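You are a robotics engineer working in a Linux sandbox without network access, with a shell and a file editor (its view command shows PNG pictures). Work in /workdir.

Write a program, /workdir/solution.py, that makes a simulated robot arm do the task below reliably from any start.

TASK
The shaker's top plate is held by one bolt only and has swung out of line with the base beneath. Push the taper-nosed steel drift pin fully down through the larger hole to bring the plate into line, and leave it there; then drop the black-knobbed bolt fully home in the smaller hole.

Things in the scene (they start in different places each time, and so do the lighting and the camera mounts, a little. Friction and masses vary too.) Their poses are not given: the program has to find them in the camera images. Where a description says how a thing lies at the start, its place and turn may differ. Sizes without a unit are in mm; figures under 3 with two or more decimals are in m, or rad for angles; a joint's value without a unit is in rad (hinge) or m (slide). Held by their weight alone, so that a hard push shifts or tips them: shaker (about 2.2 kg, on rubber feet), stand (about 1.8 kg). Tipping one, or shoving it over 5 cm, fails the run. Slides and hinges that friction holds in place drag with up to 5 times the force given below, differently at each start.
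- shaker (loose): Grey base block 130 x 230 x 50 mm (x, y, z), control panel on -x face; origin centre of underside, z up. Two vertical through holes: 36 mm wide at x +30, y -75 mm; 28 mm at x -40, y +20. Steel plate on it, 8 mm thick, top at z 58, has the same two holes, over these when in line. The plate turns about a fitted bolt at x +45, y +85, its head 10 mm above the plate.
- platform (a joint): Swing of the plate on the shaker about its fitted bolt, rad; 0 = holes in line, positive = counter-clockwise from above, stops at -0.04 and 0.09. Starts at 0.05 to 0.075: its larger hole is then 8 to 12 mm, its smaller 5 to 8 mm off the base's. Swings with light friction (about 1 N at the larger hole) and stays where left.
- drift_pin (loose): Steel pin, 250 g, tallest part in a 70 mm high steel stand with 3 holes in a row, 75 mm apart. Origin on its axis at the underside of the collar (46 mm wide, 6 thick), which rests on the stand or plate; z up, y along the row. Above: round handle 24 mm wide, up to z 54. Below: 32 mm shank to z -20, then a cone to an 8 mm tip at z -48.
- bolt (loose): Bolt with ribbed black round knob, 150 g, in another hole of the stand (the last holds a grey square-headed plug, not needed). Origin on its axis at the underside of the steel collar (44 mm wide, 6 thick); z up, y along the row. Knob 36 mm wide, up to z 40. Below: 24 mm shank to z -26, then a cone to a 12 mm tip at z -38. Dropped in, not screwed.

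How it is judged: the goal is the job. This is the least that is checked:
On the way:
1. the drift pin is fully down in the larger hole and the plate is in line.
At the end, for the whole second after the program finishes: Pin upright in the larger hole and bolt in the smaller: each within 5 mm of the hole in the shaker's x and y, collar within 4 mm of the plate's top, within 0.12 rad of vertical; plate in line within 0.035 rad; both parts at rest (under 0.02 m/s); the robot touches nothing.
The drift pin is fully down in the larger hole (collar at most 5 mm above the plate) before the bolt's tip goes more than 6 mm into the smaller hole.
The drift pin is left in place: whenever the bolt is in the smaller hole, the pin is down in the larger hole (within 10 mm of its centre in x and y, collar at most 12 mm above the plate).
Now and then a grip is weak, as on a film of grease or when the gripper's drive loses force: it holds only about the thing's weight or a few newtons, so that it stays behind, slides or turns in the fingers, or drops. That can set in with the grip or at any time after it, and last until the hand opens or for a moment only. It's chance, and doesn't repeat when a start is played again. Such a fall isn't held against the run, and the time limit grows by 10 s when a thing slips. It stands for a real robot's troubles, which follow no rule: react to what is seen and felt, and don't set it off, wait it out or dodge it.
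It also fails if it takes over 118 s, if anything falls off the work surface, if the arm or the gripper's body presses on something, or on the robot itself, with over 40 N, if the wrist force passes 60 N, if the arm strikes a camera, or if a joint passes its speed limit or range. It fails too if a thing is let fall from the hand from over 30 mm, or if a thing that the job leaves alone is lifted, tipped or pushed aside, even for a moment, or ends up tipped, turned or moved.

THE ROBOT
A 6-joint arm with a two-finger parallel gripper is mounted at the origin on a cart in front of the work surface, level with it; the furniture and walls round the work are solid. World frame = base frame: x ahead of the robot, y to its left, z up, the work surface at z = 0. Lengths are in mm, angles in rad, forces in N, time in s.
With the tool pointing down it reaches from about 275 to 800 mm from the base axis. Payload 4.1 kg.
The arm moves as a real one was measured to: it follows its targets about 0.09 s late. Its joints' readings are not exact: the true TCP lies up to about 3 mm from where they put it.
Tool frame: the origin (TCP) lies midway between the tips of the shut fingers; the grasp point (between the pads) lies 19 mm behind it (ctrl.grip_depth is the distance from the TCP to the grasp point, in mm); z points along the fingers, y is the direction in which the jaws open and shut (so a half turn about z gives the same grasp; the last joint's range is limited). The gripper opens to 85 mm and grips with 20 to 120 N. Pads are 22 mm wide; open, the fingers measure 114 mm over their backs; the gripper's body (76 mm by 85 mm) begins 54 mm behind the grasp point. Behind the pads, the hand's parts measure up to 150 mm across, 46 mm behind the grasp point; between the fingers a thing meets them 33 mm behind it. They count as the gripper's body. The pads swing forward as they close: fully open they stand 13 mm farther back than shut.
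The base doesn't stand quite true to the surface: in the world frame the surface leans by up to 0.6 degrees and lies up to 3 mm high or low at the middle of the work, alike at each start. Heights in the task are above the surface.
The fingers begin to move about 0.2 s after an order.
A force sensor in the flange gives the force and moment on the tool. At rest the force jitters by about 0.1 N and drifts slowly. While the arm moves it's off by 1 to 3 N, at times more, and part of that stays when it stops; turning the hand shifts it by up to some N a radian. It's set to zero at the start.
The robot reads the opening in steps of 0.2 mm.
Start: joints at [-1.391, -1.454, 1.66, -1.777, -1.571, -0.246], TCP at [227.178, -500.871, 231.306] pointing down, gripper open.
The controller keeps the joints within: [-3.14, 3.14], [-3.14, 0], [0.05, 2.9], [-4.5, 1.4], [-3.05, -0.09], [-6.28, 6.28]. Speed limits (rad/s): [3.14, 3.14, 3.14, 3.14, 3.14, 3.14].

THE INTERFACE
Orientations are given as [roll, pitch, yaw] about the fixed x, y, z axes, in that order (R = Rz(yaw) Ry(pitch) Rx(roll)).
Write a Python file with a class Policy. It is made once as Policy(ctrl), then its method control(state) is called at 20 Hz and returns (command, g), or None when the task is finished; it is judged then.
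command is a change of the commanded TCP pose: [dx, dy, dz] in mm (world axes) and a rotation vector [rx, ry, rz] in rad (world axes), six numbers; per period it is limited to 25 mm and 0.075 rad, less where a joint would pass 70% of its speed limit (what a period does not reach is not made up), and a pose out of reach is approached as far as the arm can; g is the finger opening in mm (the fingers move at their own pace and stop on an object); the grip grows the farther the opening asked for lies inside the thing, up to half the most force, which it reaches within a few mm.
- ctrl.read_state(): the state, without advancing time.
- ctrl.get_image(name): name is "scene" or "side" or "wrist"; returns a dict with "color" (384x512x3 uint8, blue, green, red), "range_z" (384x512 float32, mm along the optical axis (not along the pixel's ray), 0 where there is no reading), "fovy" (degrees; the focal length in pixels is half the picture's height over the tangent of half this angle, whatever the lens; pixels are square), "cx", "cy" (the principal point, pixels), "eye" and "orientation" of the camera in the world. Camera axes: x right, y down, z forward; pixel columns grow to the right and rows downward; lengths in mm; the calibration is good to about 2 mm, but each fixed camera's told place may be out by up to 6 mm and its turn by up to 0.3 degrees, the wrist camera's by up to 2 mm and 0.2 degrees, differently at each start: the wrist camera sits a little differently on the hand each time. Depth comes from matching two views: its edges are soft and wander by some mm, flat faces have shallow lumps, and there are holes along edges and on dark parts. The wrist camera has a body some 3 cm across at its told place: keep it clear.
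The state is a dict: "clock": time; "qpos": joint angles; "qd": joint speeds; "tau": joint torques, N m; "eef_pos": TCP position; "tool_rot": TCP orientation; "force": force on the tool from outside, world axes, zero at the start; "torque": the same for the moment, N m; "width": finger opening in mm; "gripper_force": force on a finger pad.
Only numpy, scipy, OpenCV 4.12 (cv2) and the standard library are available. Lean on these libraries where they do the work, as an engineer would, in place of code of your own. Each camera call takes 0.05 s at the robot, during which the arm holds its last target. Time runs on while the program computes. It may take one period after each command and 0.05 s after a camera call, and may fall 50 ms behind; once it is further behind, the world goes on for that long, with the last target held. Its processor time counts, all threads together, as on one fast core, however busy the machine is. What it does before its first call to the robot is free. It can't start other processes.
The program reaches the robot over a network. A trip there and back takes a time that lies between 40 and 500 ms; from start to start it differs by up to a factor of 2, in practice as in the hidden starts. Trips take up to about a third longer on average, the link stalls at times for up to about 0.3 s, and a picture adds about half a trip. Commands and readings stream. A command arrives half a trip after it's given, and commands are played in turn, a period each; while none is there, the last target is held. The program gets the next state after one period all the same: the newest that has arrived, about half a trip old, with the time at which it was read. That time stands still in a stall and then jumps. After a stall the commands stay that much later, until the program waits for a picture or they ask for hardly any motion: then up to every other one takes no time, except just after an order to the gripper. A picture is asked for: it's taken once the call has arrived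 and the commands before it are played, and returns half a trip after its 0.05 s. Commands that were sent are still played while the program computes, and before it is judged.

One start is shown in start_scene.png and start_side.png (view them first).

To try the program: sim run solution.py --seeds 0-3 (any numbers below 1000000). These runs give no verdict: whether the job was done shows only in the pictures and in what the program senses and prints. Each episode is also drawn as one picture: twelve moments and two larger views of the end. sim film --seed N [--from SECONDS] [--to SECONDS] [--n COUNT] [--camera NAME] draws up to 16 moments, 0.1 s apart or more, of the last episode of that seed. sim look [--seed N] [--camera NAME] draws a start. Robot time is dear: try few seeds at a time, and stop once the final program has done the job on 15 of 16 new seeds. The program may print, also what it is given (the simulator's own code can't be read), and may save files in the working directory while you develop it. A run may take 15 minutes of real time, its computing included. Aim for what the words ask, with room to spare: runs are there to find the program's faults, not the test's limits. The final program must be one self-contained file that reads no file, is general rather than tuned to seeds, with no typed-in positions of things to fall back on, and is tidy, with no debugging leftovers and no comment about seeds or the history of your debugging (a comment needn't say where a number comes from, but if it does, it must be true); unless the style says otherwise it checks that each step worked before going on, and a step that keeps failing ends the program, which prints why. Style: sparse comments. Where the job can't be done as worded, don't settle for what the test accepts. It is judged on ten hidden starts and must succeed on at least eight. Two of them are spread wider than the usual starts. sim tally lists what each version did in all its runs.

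View /workdir/start_scene.png

View /workdir/start_side.png

```bash
cd /workdir; ls -la; sim --help; sim run --help; sim look --help; nproc; python3 -c "import numpy,scipy,cv2;print(numpy.__version__,scipy.__version__)"
```

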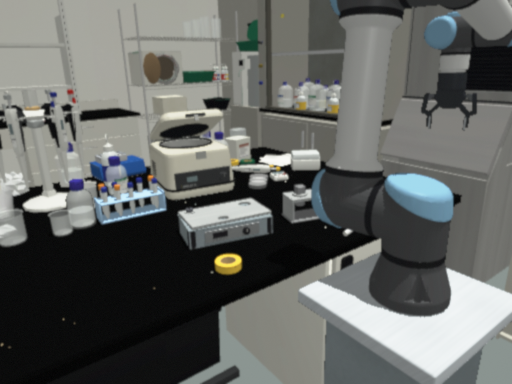

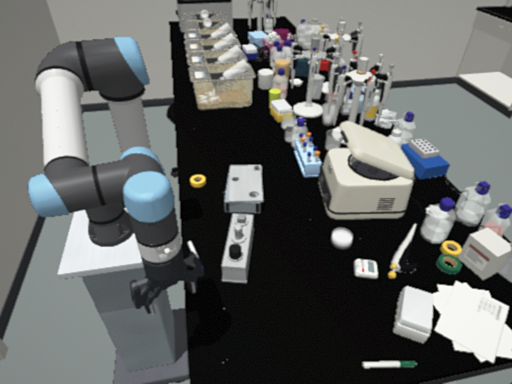

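```text
total 532
drwxr-xr-x  3 agent agent   4096 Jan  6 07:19 .
drwxr-xr-x 23 root  root    4096 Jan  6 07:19 ..
drwxr-xr-x  2 agent agent   4096 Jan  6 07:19 pics
-rw-r--r--  1 agent agent 236762 Jan  1  1970 start_scene.png
-rw-r--r--  1 agent agent 292080 Jan  1  1970 start_side.png
usage: sim [-h] {run,look,film,tally} ...

positional arguments:
  {run,look,film,tally}

options:
  -h, --help            show this help message and exit
usage: sim run [-h] [--seeds SEEDS] [--film] program

positional arguments:
  program

options:
  -h, --help     show this help message and exit
  --seeds SEEDS
  --film
usage: sim look [-h] [--seed SEED] [--camera CAMERA]

options:
  -h, --help       show this help message and exit
  --seed SEED
  --camera CAMERA
4
2.3.5 1.16.1
```

```bash
cd /workdir; for s in 0 1 2 3 4 5; do sim look --seed $s --camera side; done; sim look --seed 0 --camera wrist; ls pics
```

```text
picture: /workdir/pics/look_1.png
picture: /workdir/pics/look_2.png
picture: /workdir/pics/look_3.png
picture: /workdir/pics/look_4.png
picture: /workdir/pics/look_5.png
picture: /workdir/pics/look_6.png
picture: /workdir/pics/look_7.png
look_1.png
look_2.png
look_3.png
look_4.png
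look_5.png
look_6.png
look_7.png
```

```bash
cd /workdir; python3 -c "
import cv2,numpy as np
im=[cv2.imread(f'pics/look_{i}.png') for i in range(1,8)]
print([i.shape for i in im])
cv2.imwrite('m.png',np.vstack([np.hstack(im[:3]),np.hstack(im[3:6])]))"
```

View /workdir/m.png

View /workdir/pics/look_7.png

```text
[(384, 512, 3), (384, 512, 3), (384, 512, 3), (384, 512, 3), (384, 512, 3), (384, 512, 3), (384, 512, 3)]
```

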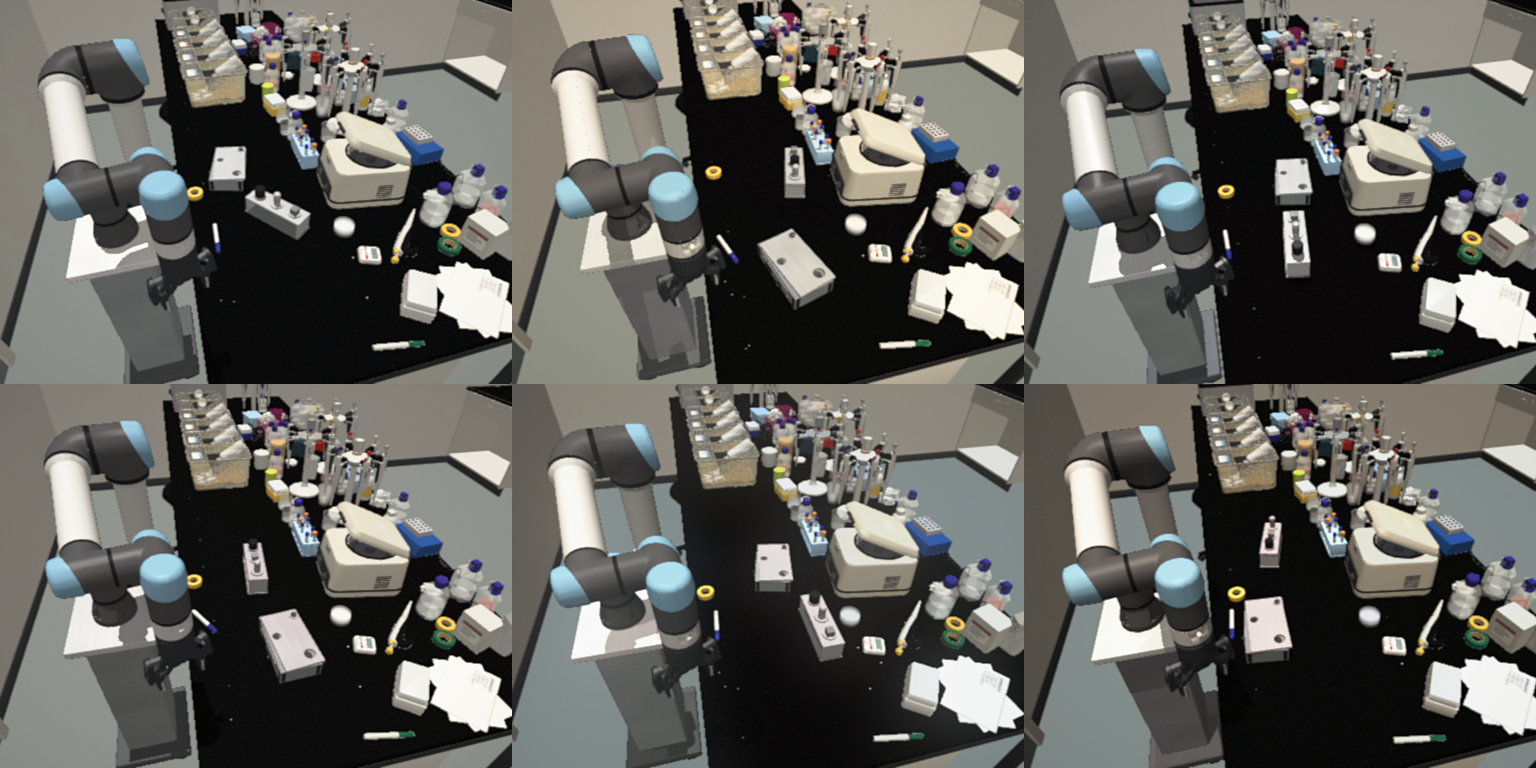

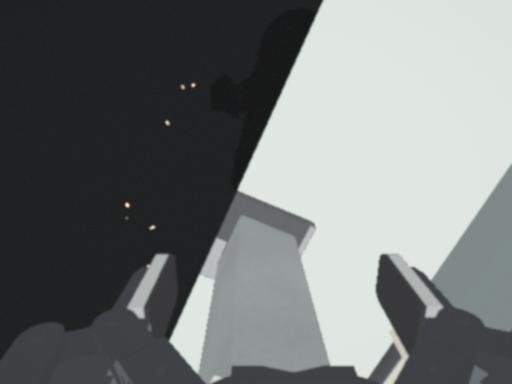

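```bash
cd /workdir; mkdir -p d; cat > probe.py <<'E'
import numpy as np, pickle, time
from scipy.spatial.transform import Rotation as Rot
class Policy:
    def __init__(s,c):
        s.c=c; s.g=s.run(); s.log=[]
    def control(s,st):
        s.st=st
        return next(s.g,None)
    def move(s,p,R,v=15):
        p=np.array(p,float); d=p-s.p; r=Rot.from_matrix(R@s.R.T).as_rotvec()
        n=int(max(np.linalg.norm(d)/v,np.linalg.norm(r)/.05)*1.5)+2
        u=np.linspace(0,1,n+1); u=3*u*u-2*u**3
        for w in np.diff(u): yield np.r_[d*w,r*w],85
        s.p=p;s.R=R
        for i in range(16): yield np.zeros(6),85
    def snap(s,n):
        t=s.st['clock'];im=s.c.get_image(n); st=s.c.read_state()
        s.log.append((n,im,st)); print(n,t,st['clock'],im['eye'],im['orientation'],im['fovy'],im['cx'],im['cy'],st['eef_pos'],st['tool_rot'],st['qpos'],st['force'])
    def run(s):
        print(s.st, s.c.grip_depth,[a for a in dir(s.c) if a[0]!='_'])
        s.p=np.array(s.st['eef_pos']);s.R=Rot.from_euler('xyz',s.st['tool_rot']).as_matrix()
        for n in('scene','side','wrist'): s.snap(n)
        R=Rot.from_euler('xyz',[np.pi,0,s.st['tool_rot'][2]+1.2]).as_matrix()
        for p in([400,-200,300],[400,0,330],[400,200,300]):
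            yield from s.move(p,R); s.snap('wrist')
        import os
        pickle.dump(s.log,open('d/p%d.pk'%len(os.listdir('d')),'wb'))
E
sim run probe.py --seeds 0-1
```

```text
seed 0: ran (11.52 s)
  peaks (forces smoothed over 0.04 s; joint_speed as a share of its limit): {'wrist_N': 2.72, 'joint_speed': 0.22}
  printed:
    {'clock': 0.0, 'qpos': array([-1.391112, -1.453512,  1.660032, -1.777296, -1.5708  , -0.246132]), 'qd': array([ 6.76148955e-04, -5.94268426e-04, -1.96325940e-03, -4.24875206e-04,
           -1.70927143e-03, -7.16978563e-06]), 'tau': array([-1.78700053e-01, -2.79584283e+01, -2.26587854e+01, -2.51617404e+00,
           -1.53037082e-02,  2.09372741e-03]), 'eef_pos': array([ 227.16967345, -500.86049214,  231.29665076]), 'tool_rot': array([-3.14159126e+00,  2.06091810e-05, -1.14498000e+00]), 'force': array([0., 0., 0.]), 'torque': array([-7.81701398e-05, -1.09987884e-03,  6.65328149e-04]), 'gripper_force': 0.0, 'width': 85.34} 18.700000000000003 ['MotionError', 'get_image', 'grip_depth', 'read_state']
    scene 0.0 0.4167 [-367.46385699  602.05817578  439.80274928] [-1.90655511  0.0312682  -2.2097126 ] 52.50319521456515 256.53584509664313 191.3035067858203 [ 227.18397049 -500.86757072  231.31406291] [ 3.14158527e+00 -1.43061213e-05 -1.14499200e+00] [-1.391088 -1.453512  1.659996 -1.777296 -1.5708   -0.246096] [-0.20601264  0.00729038 -0.07154149]
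    side 0.0 1.0583 [ 269.32981492 -985.79068387  919.51955905] [-2.27466568  0.01194134 -0.25465756] 55.76466953992919 259.13999451824566 194.63004424835572 [ 227.18275199 -500.85996385  231.30885561] [-3.14157383e+00 -8.51476316e-06 -1.14499200e+00] [-1.3911   -1.453524  1.66002  -1.777296 -1.570776 -0.246108] [-0.17145427 -0.07650605 -0.16107409]
    wrist 0.0 1.6083 [ 268.64917219 -569.00282591  372.89706645] [ 2.82993901e+00  8.38090827e-04 -2.71754200e+00] 58.118549163661484 253.83836230411026 187.09796038669563 [ 227.17930517 -500.87770163  231.32106718] [ 3.14157943e+00 -3.75828642e-05 -1.14499200e+00] [-1.3911   -1.453512  1.659984 -1.777308 -1.5708   -0.246108] [0.10080942 0.07124693 0.07106124]
    wrist 4.3667 5.0083 [ 478.53503348 -186.04514789  441.60158869] [ 2.82995984e+00  8.36955417e-04 -1.51754208e+00] 58.118549163661484 253.83836230411026 187.09796038669563 [ 400.00131634 -200.01928122  300.01750058] [ 3.14155291e+00 -1.54889246e-05  5.49840000e-02] [-0.767976 -1.724856  1.749228 -1.595208 -1.570812 -0.82296 ] [-6.0193792  -2.05589191 -0.41308713]
    wrist 6.9083 7.525 [478.53525837  13.95565763 471.60103896] [ 2.82995978e+00  8.36745417e-04 -1.51754206e+00] 58.118549163661484 253.83836230411026 187.09796038669563 [ 4.00003568e+02 -1.62425748e-02  3.30021125e+02] [ 3.14156930e+00 -4.62428524e-05  5.49840004e-02] [-0.34164  -1.842108  1.76304  -1.49178  -1.5708   -0.396624] [-6.13547861 -2.01992203 -0.38334794]
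    wrist 9.45 10.0333 [478.53540515 213.95571682 441.60039539] [ 2.82995977e+00  8.36885461e-04 -1.51754193e+00] 58.118549163661484 253.83836230411026 187.09796038669563 [400.011906   199.99085853 300.01159787] [ 3.14157995e+00 -2.91547765e-05  5.50080000e-02] [ 0.159324 -1.724856  1.74924  -1.595208 -1.570812  0.104316] [-5.82400026 -2.57059365  0.1084182 ]
seed 1: ran (11.52 s)
  peaks (forces smoothed over 0.04 s; joint_speed as a share of its limit): {'wrist_N': 2.2, 'joint_speed': 0.22}
  printed:
    {'clock': 0.0, 'qpos': array([-1.3911  , -1.453488,  1.660008, -1.777308, -1.5708  , -0.246096]), 'qd': array([-0.00047203,  0.00021512, -0.00171837,  0.00019705,  0.00148575,
            0.00144157]), 'tau': array([-1.77569852e-01, -2.79652626e+01, -2.26562059e+01, -2.51540005e+00,
           -9.54445864e-03,  4.86240921e-03]), 'eef_pos': array([ 227.17808067, -500.87096086,  231.29665703]), 'tool_rot': array([ 3.14159112e+00,  8.97078027e-06, -1.14500400e+00]), 'force': array([0., 0., 0.]), 'torque': array([0.01274822, 0.00849832, 0.00480367]), 'gripper_force': 0.0, 'width': 85.34} 18.700000000000003 ['MotionError', 'get_image', 'grip_depth', 'read_state']
    scene 0.0 0.4083 [-351.31197173  620.44173768  442.59423833] [-1.90828758  0.00978012 -2.17711811] 52.50319521456515 256.53584509664313 191.3035067858203 [ 227.17905821 -500.85798601  231.29025001] [-3.14157670e+00  2.93240571e-05 -1.14499200e+00] [-1.3911   -1.4535    1.660032 -1.777296 -1.570788 -0.246108] [-0.00209939  0.01644433  0.09415806]
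    side 0.0 0.975 [ 286.74836239 -980.80995176  942.84763243] [-2.30656605e+00  1.66477652e-03 -2.34246614e-01] 55.76466953992919 259.13999451824566 194.63004424835572 [ 227.18148104 -500.8713235   231.30126109] [-3.14158255e+00  6.04710437e-06 -1.14498000e+00] [-1.3911   -1.453488  1.659996 -1.777296 -1.570788 -0.24612 ] [-0.04306558 -0.10266491 -0.21530537]
    wrist 0.0 1.5417 [ 268.65108523 -569.00227674  372.8986913 ] [ 2.82993895e+00  8.38130970e-04 -2.71754195e+00] 58.118549163661484 253.83836230411026 187.09796038669563 [ 227.17793419 -500.87015446  231.30305794] [ 3.14158820e+00 -2.66777751e-06 -1.14502800e+00] [-1.3911   -1.4535    1.660008 -1.777308 -1.5708   -0.246072] [0.12288012 0.12915953 0.05581998]
    wrist 4.3167 4.9833 [ 478.52847578 -186.03303025  441.60214391] [ 2.82994809e+00  8.40096648e-04 -1.51754216e+00] 58.118549163661484 253.83836230411026 187.09796038669563 [ 400.00001593 -200.00634648  300.00407771] [-3.14158905e+00  8.35581139e-06  5.49720000e-02] [-0.767964 -1.724844  1.74924  -1.595184 -1.5708   -0.822936] [ 0.90574593  4.02021874 -0.00916187]
    wrist 6.875 7.475 [478.52872606  13.96777804 471.60179753] [ 2.82994818e+00  8.39741254e-04 -1.51754205e+00] 58.118549163661484 253.83836230411026 187.09796038669563 [4.00000180e+02 5.00813504e-03 3.30003623e+02] [-3.14156426e+00 -1.58757701e-05  5.49959998e-02] [-0.341616 -1.842096  1.763064 -1.491768 -1.570764 -0.396612] [2.00805078 4.54486482 0.33386962]
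    wrist 9.3917 10.025 [478.52884346 213.96787741 441.6010313 ] [ 2.82994796e+00  8.39996099e-04 -1.51754194e+00] 58.118549163661484 253.83836230411026 187.09796038669563 [400.00033851 199.9889998  300.00371253] [ 3.14157745e+00 -5.28560500e-06  5.49840000e-02] [ 0.159324 -1.724868  1.749264 -1.595196 -1.570812  0.10434 ] [1.62261057 3.63392249 0.28208154]
seed 0 drawn, picture: /workdir/pics/film_2_0.png
seed 1 drawn, picture: /workdir/pics/film_2_1.png
2 run
```

```bash
cd /workdir; cat > v.py <<'E'
import pickle,cv2,numpy as np,sys
from scipy.spatial.transform import Rotation as Rot
def cloud(im):
    z=im['range_z'];f=192/np.tan(np.radians(im['fovy'])/2);v,u=np.mgrid[:384,:512]
    P=np.dstack([(u-im['cx'])/f*z,(v-im['cy'])/f*z,z])@Rot.from_euler('xyz',im['orientation']).as_matrix().T+im['eye']
    P[z==0]=np.nan;return P
def hv(im,lo=-10,hi=140):
    P=cloud(im);h=cv2.applyColorMap(np.clip((np.nan_to_num(P[...,2])-lo)/(hi-lo)*255,0,255).astype('u1'),cv2.COLORMAP_TURBO);h[im['range_z']==0]=0;return h
if __name__=='__main__':
  for k in(0,1):
    L=pickle.load(open(f'd/p{k}.pk','rb'))
    ims=[L[i][1] for i in(1,3,4,5)]
    cv2.imwrite(f'm{k}.png',np.vstack([np.hstack([i['color'] for i in ims]),np.hstack([hv(i) for i in ims])]))
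E
python3 v.py
```

View /workdir/m0.png

View /workdir/m1.png

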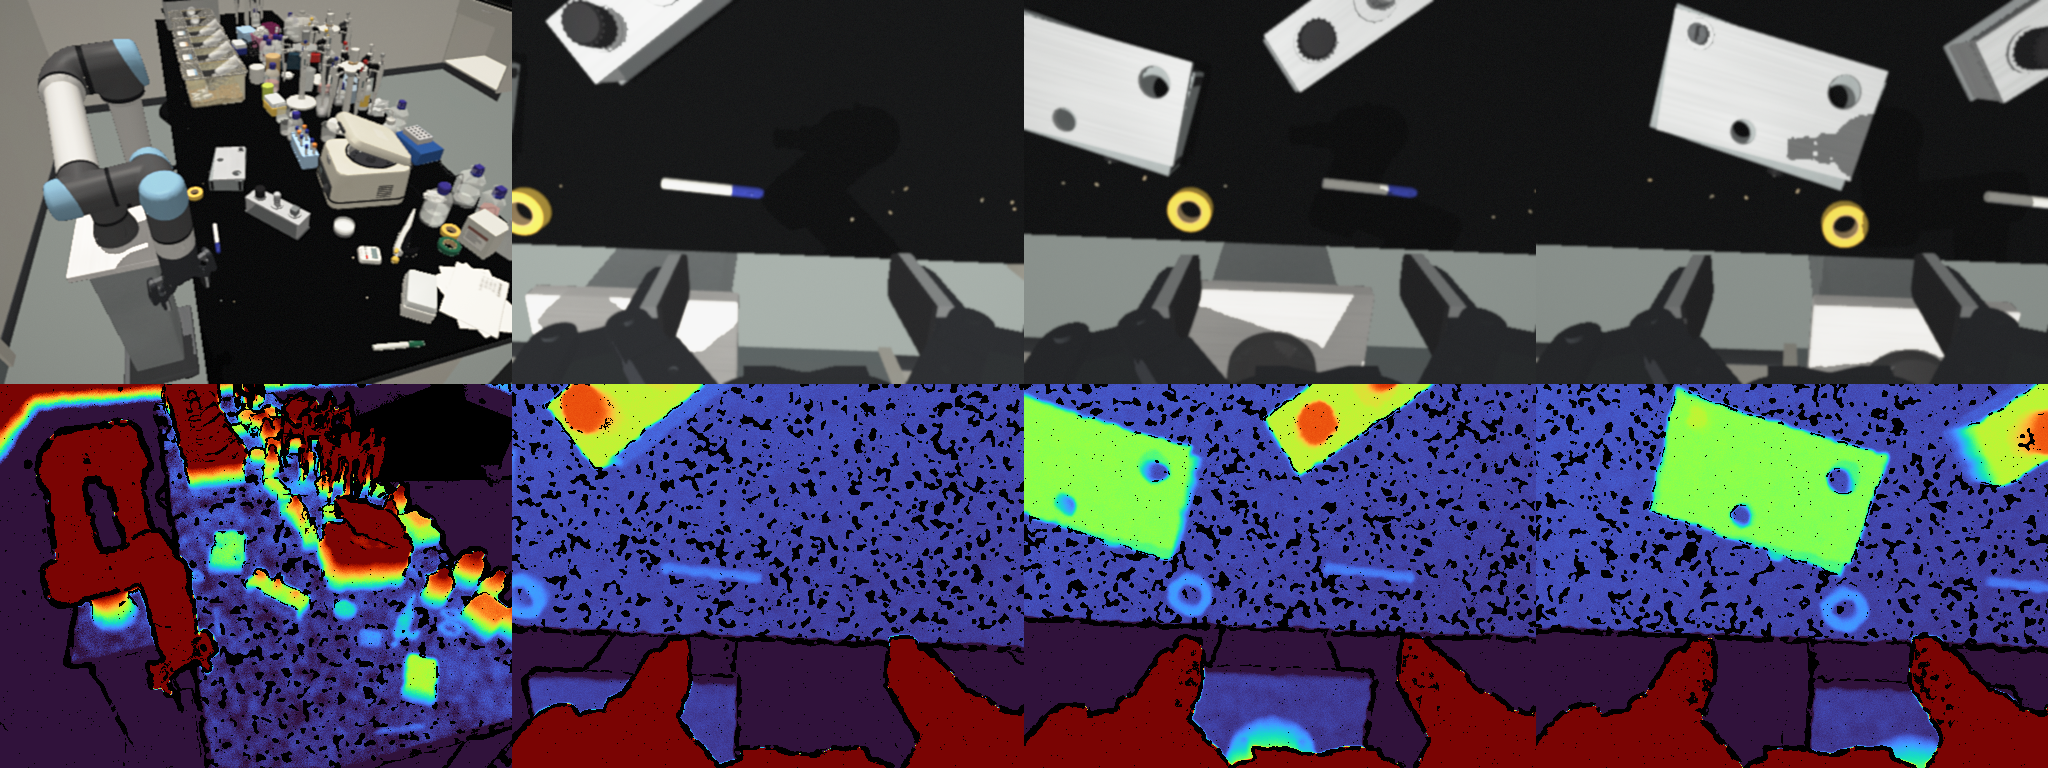

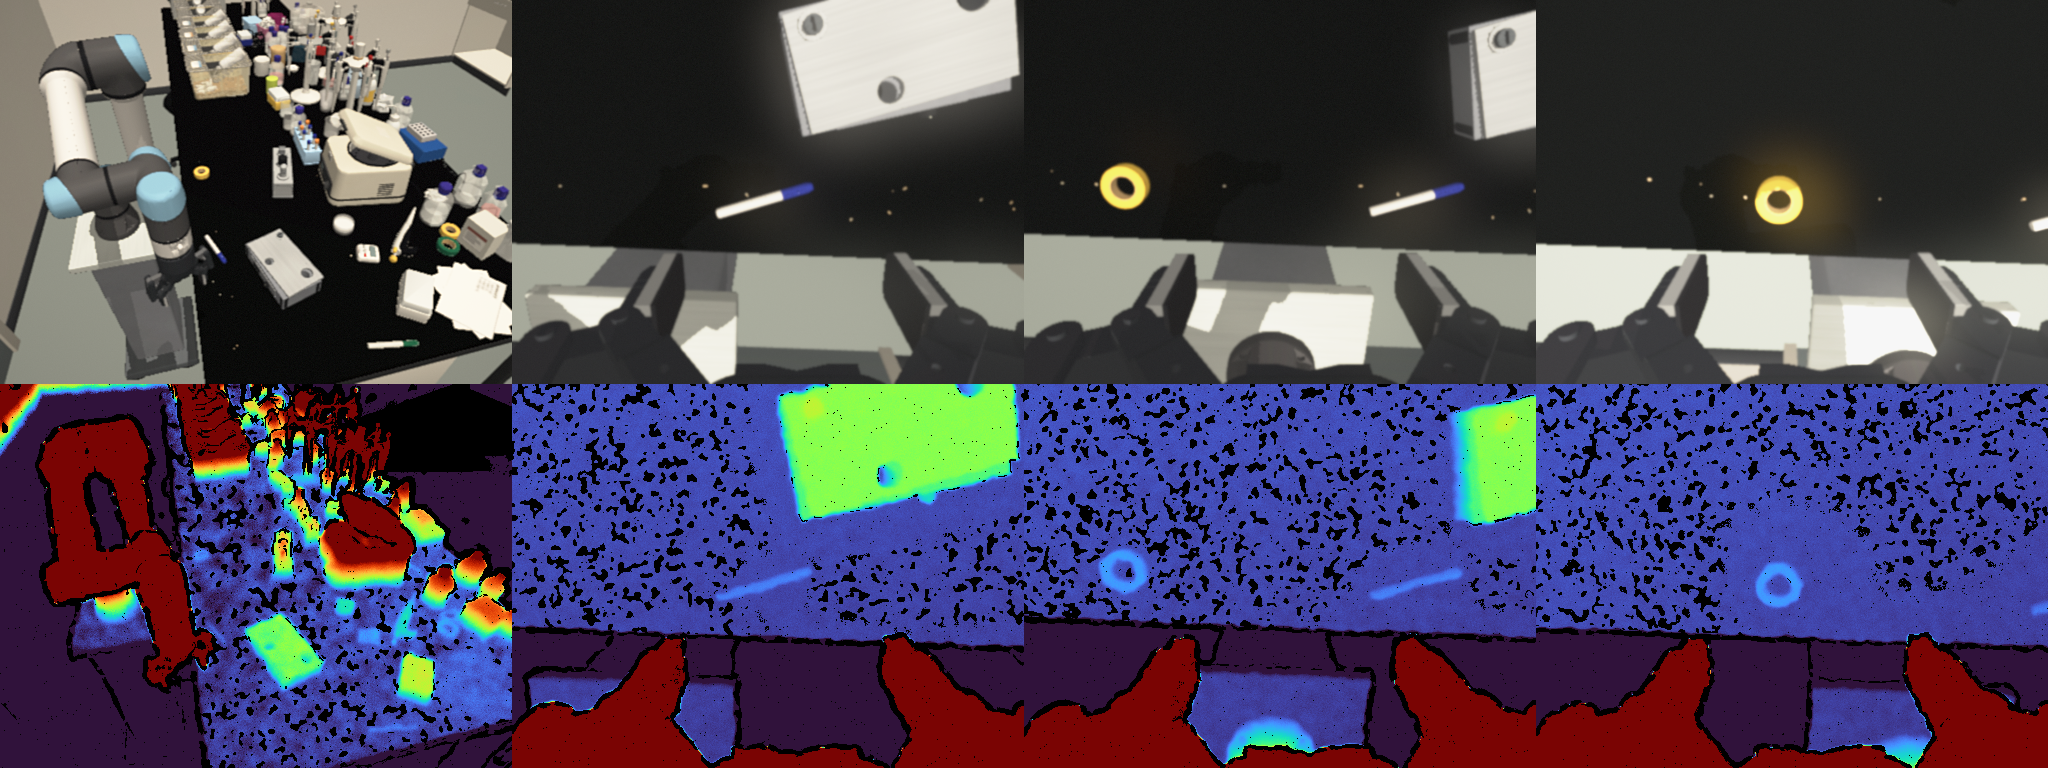

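```bash
cd /workdir; cat > t1.py <<'E'
from v import *
rows=[]
for k in(0,1):
    L=pickle.load(open(f'd/p{k}.pk','rb'));r=[]
    for i,hi in((0,140),(1,140),(1,400)):
        P=cloud(L[i][1]).reshape(-1,3);P=P[np.isfinite(P[:,0])]
        a=((P[:,0]-150)/5).astype(int);b=((P[:,1]+600)/5).astype(int);m=(a>=0)&(a<170)&(b>=0)&(b<240)&(P[:,2]>-30)
        H=np.full((170,240),-50.);np.maximum.at(H,(a[m],b[m]),P[m,2])
        h=cv2.applyColorMap(np.clip((H+10)/(hi+10)*255,0,255).astype('u1'),cv2.COLORMAP_TURBO);h[H==-50]=0
        h=cv2.resize(h,None,fx=2.6,fy=2.6,interpolation=0)
        for x in range(200,1000,100): cv2.putText(h,str(x),(0,int((x-150)/5*2.6)),0,.4,(255,255,255))
        for y in range(-500,600,100): cv2.putText(h,'|'+str(y),(int((y+600)/5*2.6),10),0,.35,(255,255,255))
        r.append(h)
    rows.append(np.hstack(r))
    for i in (3,4,5):
        P=cloud(L[i][1])[:220].reshape(-1,3);P=P[np.abs(P[:,2])<8]
        print(np.linalg.lstsq(np.c_[P[:,0]-500,P[:,1],np.ones(len(P))],P[:,2],rcond=None)[0],P[:,2].std())
cv2.imwrite('m.png',np.vstack(rows))
E
python3 t1.py
```

View /workdir/m.png

```text
[0.00942827 0.00439981 3.07761144] 1.491545424927597
[0.00811151 0.0051725  2.14438123] 1.5844756741925108
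[0.00879524 0.00552092 1.32430511] 1.8059887268735908
[8.82012960e-03 1.56192601e-03 2.76036663e+00] 1.2773636647142128
[0.00813887 0.00274558 2.48868456] 1.4001244965770032
[0.0077126  0.00426055 1.60771069] 1.3515710411357755
```

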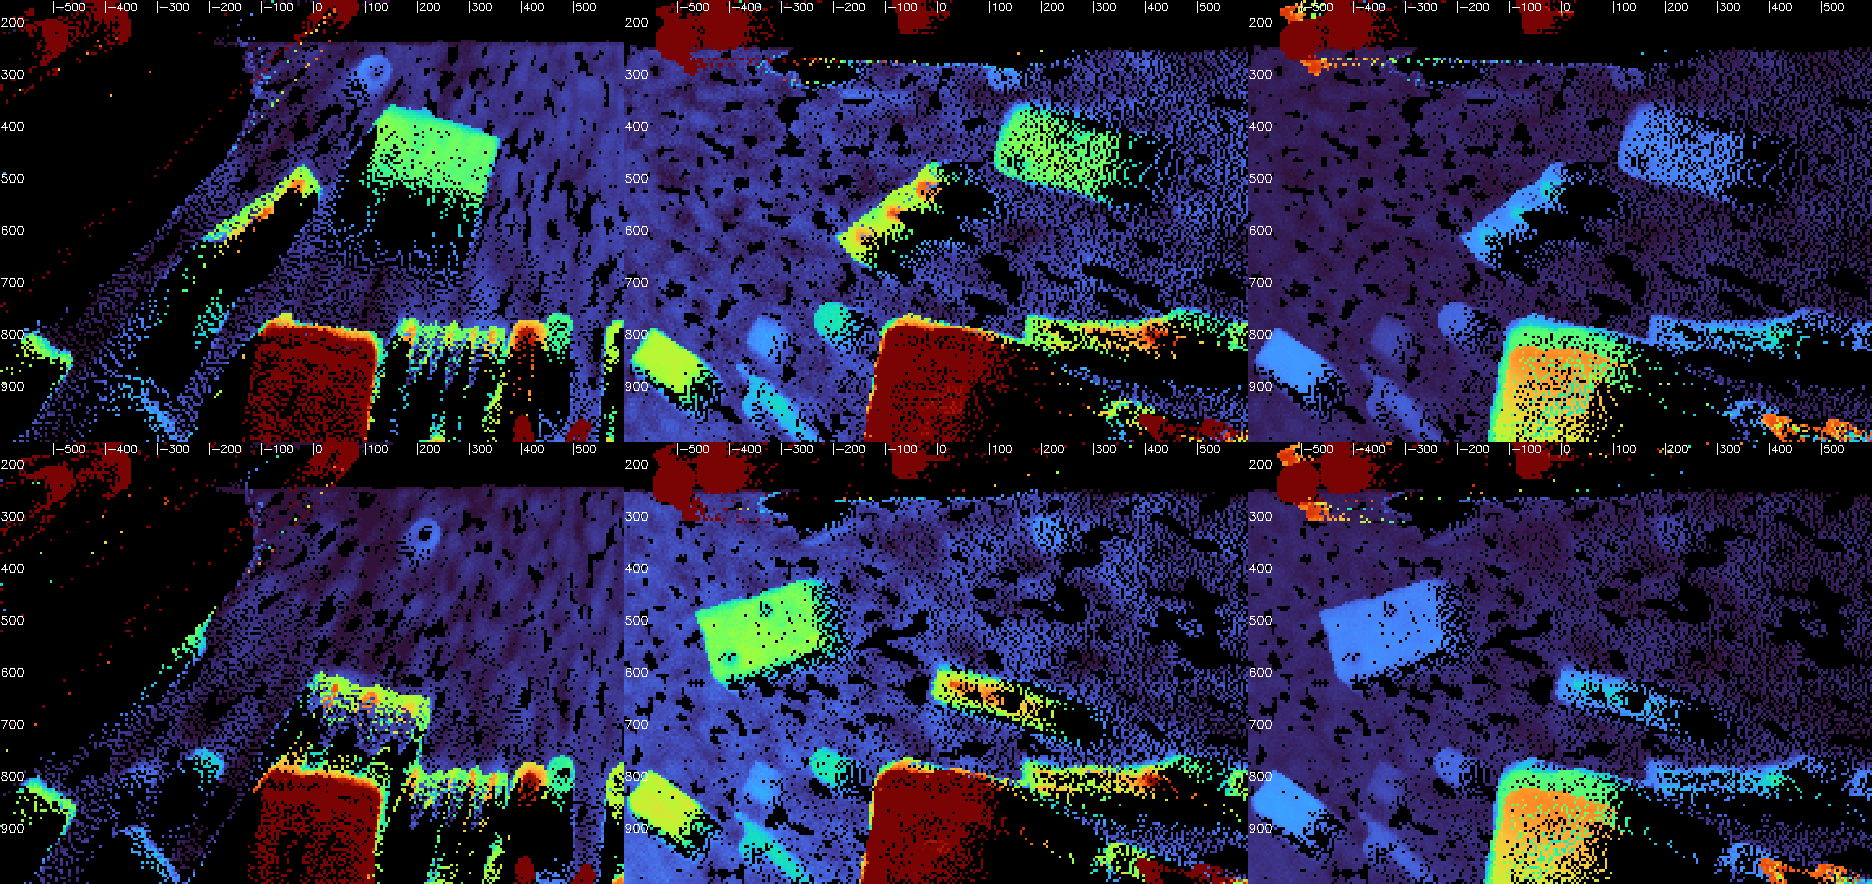

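```bash
cd /workdir; cat > probe2.py <<'E'
import numpy as np, pickle, cv2, os
from scipy.spatial.transform import Rotation as Rot
def cloud(im):
    z=im['range_z'];f=192/np.tan(np.radians(im['fovy'])/2);v,u=np.mgrid[:384,:512]
    P=np.dstack([(u-im['cx'])/f*z,(v-im['cy'])/f*z,z])@Rot.from_euler('xyz',im['orientation']).as_matrix().T+im['eye']
    return P[z>0]
def hmap(P):
    a=((P[:,0]-150)/5).astype(int);b=((P[:,1]+700)/5).astype(int);m=(a>=0)&(a<160)&(b>=0)&(b<280)&(P[:,2]>-30)
    H=np.full((160,280),-50.,'f4');np.maximum.at(H,(a[m],b[m]),P[m,2].astype('f4'))
    return np.where(H>-50,H,cv2.dilate(H,np.ones((3,3))))
def box(H,w,l,lo,hi,avoid=None):
    kn=H>-50;A=np.where((H>lo)&(H<hi),1.,-1.*kn).astype('f4');B=np.where(H>40,-1.,1.*kn).astype('f4')
    X,Y=np.mgrid[:160,:280]*5.+2.5;X+=150;Y-=700;ok=np.hypot(X,Y)<790
    if avoid is not None: ok&=np.hypot(X-avoid[0],Y-avoid[1])>95
    x,y=np.mgrid[-32:33,-32:33]*5.;best=(-9,)
    for t in np.radians(np.arange(-90,90,6)):
        d=np.maximum(abs(x*np.cos(t)+y*np.sin(t))-w/2,abs(y*np.cos(t)-x*np.sin(t))-l/2)
        k=(d<0).astype('f4');r=((d>8)&(d<25)).astype('f4')
        S=cv2.filter2D(A,-1,k/k.sum())+.5*cv2.filter2D(B,-1,r/r.sum());S[~ok]=-9
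        i=np.unravel_index(S.argmax(),S.shape)
        if S[i]>best[0]:best=(S[i],X[i],Y[i],t)
    print(best);return best[1:]
def down(y):return Rot.from_euler('xyz',[np.pi,0,y]).as_matrix()
class Policy:
    def __init__(s,c):
        s.c=c; s.g=s.run(); s.log=[];s.w=85
    def control(s,st):
        s.st=st
        return next(s.g,None)
    def wait(s,n):
        for i in range(n): yield np.zeros(6),s.w
    def move(s,p,R=None,v=15):
        R=s.R if R is None else R
        p=np.array(p,float); d=p-s.p; r=Rot.from_matrix(R@s.R.T).as_rotvec()
        n=int(max(np.linalg.norm(d)/v,np.linalg.norm(r)/.05)*1.5)+2
        u=np.linspace(0,1,n+1); u=3*u*u-2*u**3
        for w in np.diff(u): yield np.r_[d*w,r*w],s.w
        s.p=p;s.R=R
        yield from s.wait(5)
    def snap(s,n,tag):
        im=s.c.get_image(n); st=s.c.read_state()
        s.log.append((tag,im,st)); return im
    def pr(s,t): print(t,round(s.st['clock'],2),(s.st['eef_pos']-s.p).round(2),s.st['force'].round(1),s.st['width'],round(s.st['gripper_force'],1))
    def run(s):
        s.p=np.array(s.st['eef_pos']);s.R=Rot.from_euler('xyz',s.st['tool_rot']).as_matrix()
        H=hmap(cloud(s.snap('side','side')))
        sh=box(H,130,230,46,72);sd=box(H,64,220,60,135,sh)
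        yield from s.move(s.p+[60,60,50])
        e=np.array([np.cos(sh[2]),np.sin(sh[2]),0])
        yield from s.move(np.array([sh[0],sh[1],180])-35*e,down(sh[2]));s.snap('wrist','shaker')
        e=np.array([np.cos(sd[2]),np.sin(sd[2]),0])
        yield from s.move(np.array([sd[0],sd[1],180])-35*e,down(sd[2]));P=cloud(s.snap('wrist','stand'))
        P=P[(np.hypot(P[:,0]-sd[0],P[:,1]-sd[1])<110)&(P[:,2]<140)&(P[:,2]>100)]
        top=np.percentile(P[:,2],97);P=P[P[:,2]>top-5];c=np.median(P,0);print(c,len(P))
        yield from s.move(c+[0,0,25]);s.snap('wrist','pre')
        s.w=50
        yield from s.move(c+[0,0,-41],v=6);s.snap('wrist','around')
        for w in(27,24,23,22,21,19,15):
            s.w=w;yield from s.wait(20);s.pr(w)
        s.snap('wrist','grip')
        yield from s.move(s.p+[0,0,75],v=6);s.snap('wrist','held');s.pr('held')
        yield from s.move(s.p+[0,0,-72],v=4);yield from s.wait(12);f=s.st['force'].copy()
        for i in range(14):
            yield from s.move(s.p+[0,0,-.5]);yield from s.wait(8);s.pr('dn')
            if s.st['force'][2]-f[2]>15:break
        yield from s.move(s.p+[0,0,4])
        for i in range(8):
            yield from s.move(s.p+e*.7);yield from s.wait(8);s.pr('side')
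            if np.linalg.norm(s.st['force']-f)>6:break
        pickle.dump(s.log,open('d/p%d.pk'%len(os.listdir('d')),'wb'))
E
sim run probe2.py --seeds 2; sim run probe2.py --seeds 5; cat > show.py <<'E'
from v import *
L=pickle.load(open(sys.argv[1],'rb'));ims=[L[int(i)][1] for i in sys.argv[2:]]
cv2.imwrite('m.png',np.vstack([np.hstack([i['color'] for i in ims]),np.hstack([hv(i,0,220) for i in ims])]))
E
python3 show.py d/p2.pk 1 2 3 6; cp m.png m0.png; python3 show.py d/p3.pk 1 2 3 6
```

View /workdir/m0.png

View /workdir/m.png

```text
seed 2: ran (34.56 s, 0.33 s of it while the program computed)
  peaks (forces smoothed over 0.04 s; joint_speed as a share of its limit): {'wrist_N': 15.73, 'joint_speed': 0.21}
  printed:
    (np.float32(1.2250865), np.float64(602.5), np.float64(147.5), np.float64(-0.20943951023931956))
    (np.float32(1.3250108), np.float64(527.5), np.float64(-187.5), np.float64(-0.20943951023931956))
    [ 522.39019052 -189.4506075   123.51294847] 938
    27 12.07 [-0.01 -0.    0.02] [ 0.5  0.6 -0.1] 27.03 0.0
    24 13.07 [ 0.01 -0.03  0.05] [0.5 0.  1.3] 23.970000000000002 2.0
    23 13.99 [ 0.06 -0.05  0.16] [0.3 0.7 2.3] 23.46 21.0
    22 15.07 [ 0.06 -0.07  0.19] [-0.2  0.8  3.4] 22.950000000000003 44.1
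    21 16.02 [ 0.11 -0.08  0.25] [-0.3  0.8  3.8] 22.610000000000003 58.5
    19 17.06 [ 0.1  -0.07  0.26] [0.  0.7 3.7] 22.610000000000003 58.5
    15 18.07 [ 0.09 -0.08  0.25] [0.  0.9 3.6] 22.610000000000003 58.5
    held 19.88 [ -0.08   0.05 -16.16] [-0.3  1.3 -3.4] 22.610000000000003 58.8
    dn 23.54 [-0.17  0.11 -0.26] [-0.3  0.4 -2.9] 22.610000000000003 58.8
    dn 24.29 [-0.18  0.11 -0.27] [-0.1  0.8 -2.7] 22.610000000000003 58.8
    dn 25.05 [-0.19  0.1  -0.27] [-0.1  0.2 -2.6] 22.610000000000003 58.8
    dn 25.77 [-0.19  0.12 -0.28] [-0.3  0.3 -2.4] 22.610000000000003 58.8
    dn 26.5 [-0.12  0.08 -0.16] [-0.7  0.5 -1.6] 22.610000000000003 59.1
    dn 27.27 [ 0.09 -0.04  0.28] [-1.8  0.7  4.1] 22.610000000000003 59.6
    dn 28.07 [ 0.28 -0.17  0.65] [-2.7  1.3  9.8] 22.610000000000003 60.1
    dn 28.82 [ 0.48 -0.29  1.08] [-3.5  1.9 15.3] 22.610000000000003 60.7
    side 29.92 [-0.18  0.11 -0.27] [-0.5  0.8 -3.4] 22.610000000000003 58.8
    side 30.63 [-0.18  0.1  -0.27] [-1.   0.8 -3.3] 22.610000000000003 58.8
    side 31.43 [-0.29  0.08 -0.33] [-1.4  0.9 -3.1] 22.610000000000003 58.9
    side 32.13 [-0.59  0.01 -0.43] [-5.1  0.2 -2.7] 22.610000000000003 58.9
    side 32.86 [-0.83  0.03 -0.58] [-7.5  0.3 -2.4] 22.610000000000003 58.9
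seed 2 drawn, picture: /workdir/pics/film_3_2.png
1 run
seed 5: ran (35.86 s, 0.23 s of it while the program computed)
  peaks (forces smoothed over 0.04 s; joint_speed as a share of its limit): {'wrist_N': 15.73, 'joint_speed': 0.27}
  printed:
    (np.float32(1.3830825), np.float64(412.5), np.float64(-172.5), np.float64(-0.10471975511965978))
    (np.float32(1.2809021), np.float64(512.5), np.float64(282.5), np.float64(-0.3141592653589793))
    [543.02818497 355.63309425 124.44827673] 1027
    27 10.81 [ 0.01 -0.02 -0.01] [-0.7 -1.6  0.3] 27.03 0.0
    24 11.82 [0.03 0.02 0.05] [-0.6 -1.4  0.6] 23.970000000000002 2.0
    23 12.82 [0.04 0.05 0.12] [-0.9 -1.2  1.4] 23.46 20.8
    22 13.8 [0.06 0.03 0.17] [-1.2 -1.6  2. ] 22.950000000000003 44.0
    21 14.82 [0.09 0.04 0.22] [-1.4 -1.5  2.2] 22.610000000000003 58.5
    19 15.81 [0.1  0.03 0.23] [-1.5 -1.7  2.6] 22.610000000000003 58.5
    15 16.78 [0.1  0.07 0.23] [-1.1 -1.7  2.2] 22.610000000000003 58.5
    held 18.47 [-0.03  0.   -4.63] [-0.3 -1.2 -2. ] 22.610000000000003 58.7
    dn 21.97 [-0.11 -0.04 -0.2 ] [-0.7 -2.2 -0.9] 22.610000000000003 58.7
    dn 22.71 [-0.1  -0.04 -0.2 ] [-0.8 -2.  -0.9] 22.610000000000003 58.7
    dn 23.45 [-0.11 -0.03 -0.19] [-0.7 -2.1 -1.2] 22.610000000000003 58.7
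    dn 24.19 [-0.1  -0.04 -0.19] [-0.8 -2.3 -1.3] 22.610000000000003 58.7
    dn 24.96 [-0.1  -0.04 -0.17] [-0.8 -2.4 -1.1] 22.610000000000003 58.7
    dn 25.65 [0.09 0.03 0.23] [-1.7 -2.4  2.5] 22.610000000000003 59.1
    dn 26.46 [0.25 0.13 0.61] [-2.3 -2.9  7.2] 22.610000000000003 59.5
    dn 27.21 [0.46 0.2  1.03] [-2.7 -2.8 11.2] 22.610000000000003 60.0
    dn 27.95 [0.63 0.28 1.45] [-3.9 -3.6 15.5] 22.610000000000003 60.4
    side 29.03 [-0.1  -0.05 -0.19] [-1.2 -1.6 -0.8] 22.610000000000003 58.7
    side 29.81 [-0.11 -0.04 -0.19] [-1.7 -1.6 -1.1] 22.610000000000003 58.7
    side 30.55 [-0.22  0.07 -0.22] [-2.2 -1.  -1.3] 22.610000000000003 58.7
    side 31.32 [-0.5   0.27 -0.3 ] [-4.1  0.7 -1.3] 22.610000000000003 58.8
    side 32.04 [-0.5   0.27 -0.3 ] [-4.2  0.6 -1.3] 22.610000000000003 58.8
    side 32.81 [-0.5   0.24 -0.32] [-4.3  0.4 -0.9] 22.610000000000003 58.8
    side 33.54 [-0.5   0.23 -0.32] [-3.9 -0.  -1.4] 22.610000000000003 58.8
    side 34.29 [-0.51  0.22 -0.35] [-4.1  0.4 -1. ] 22.610000000000003 58.8
seed 5 drawn, picture: /workdir/pics/film_4_5.png
1 run
```

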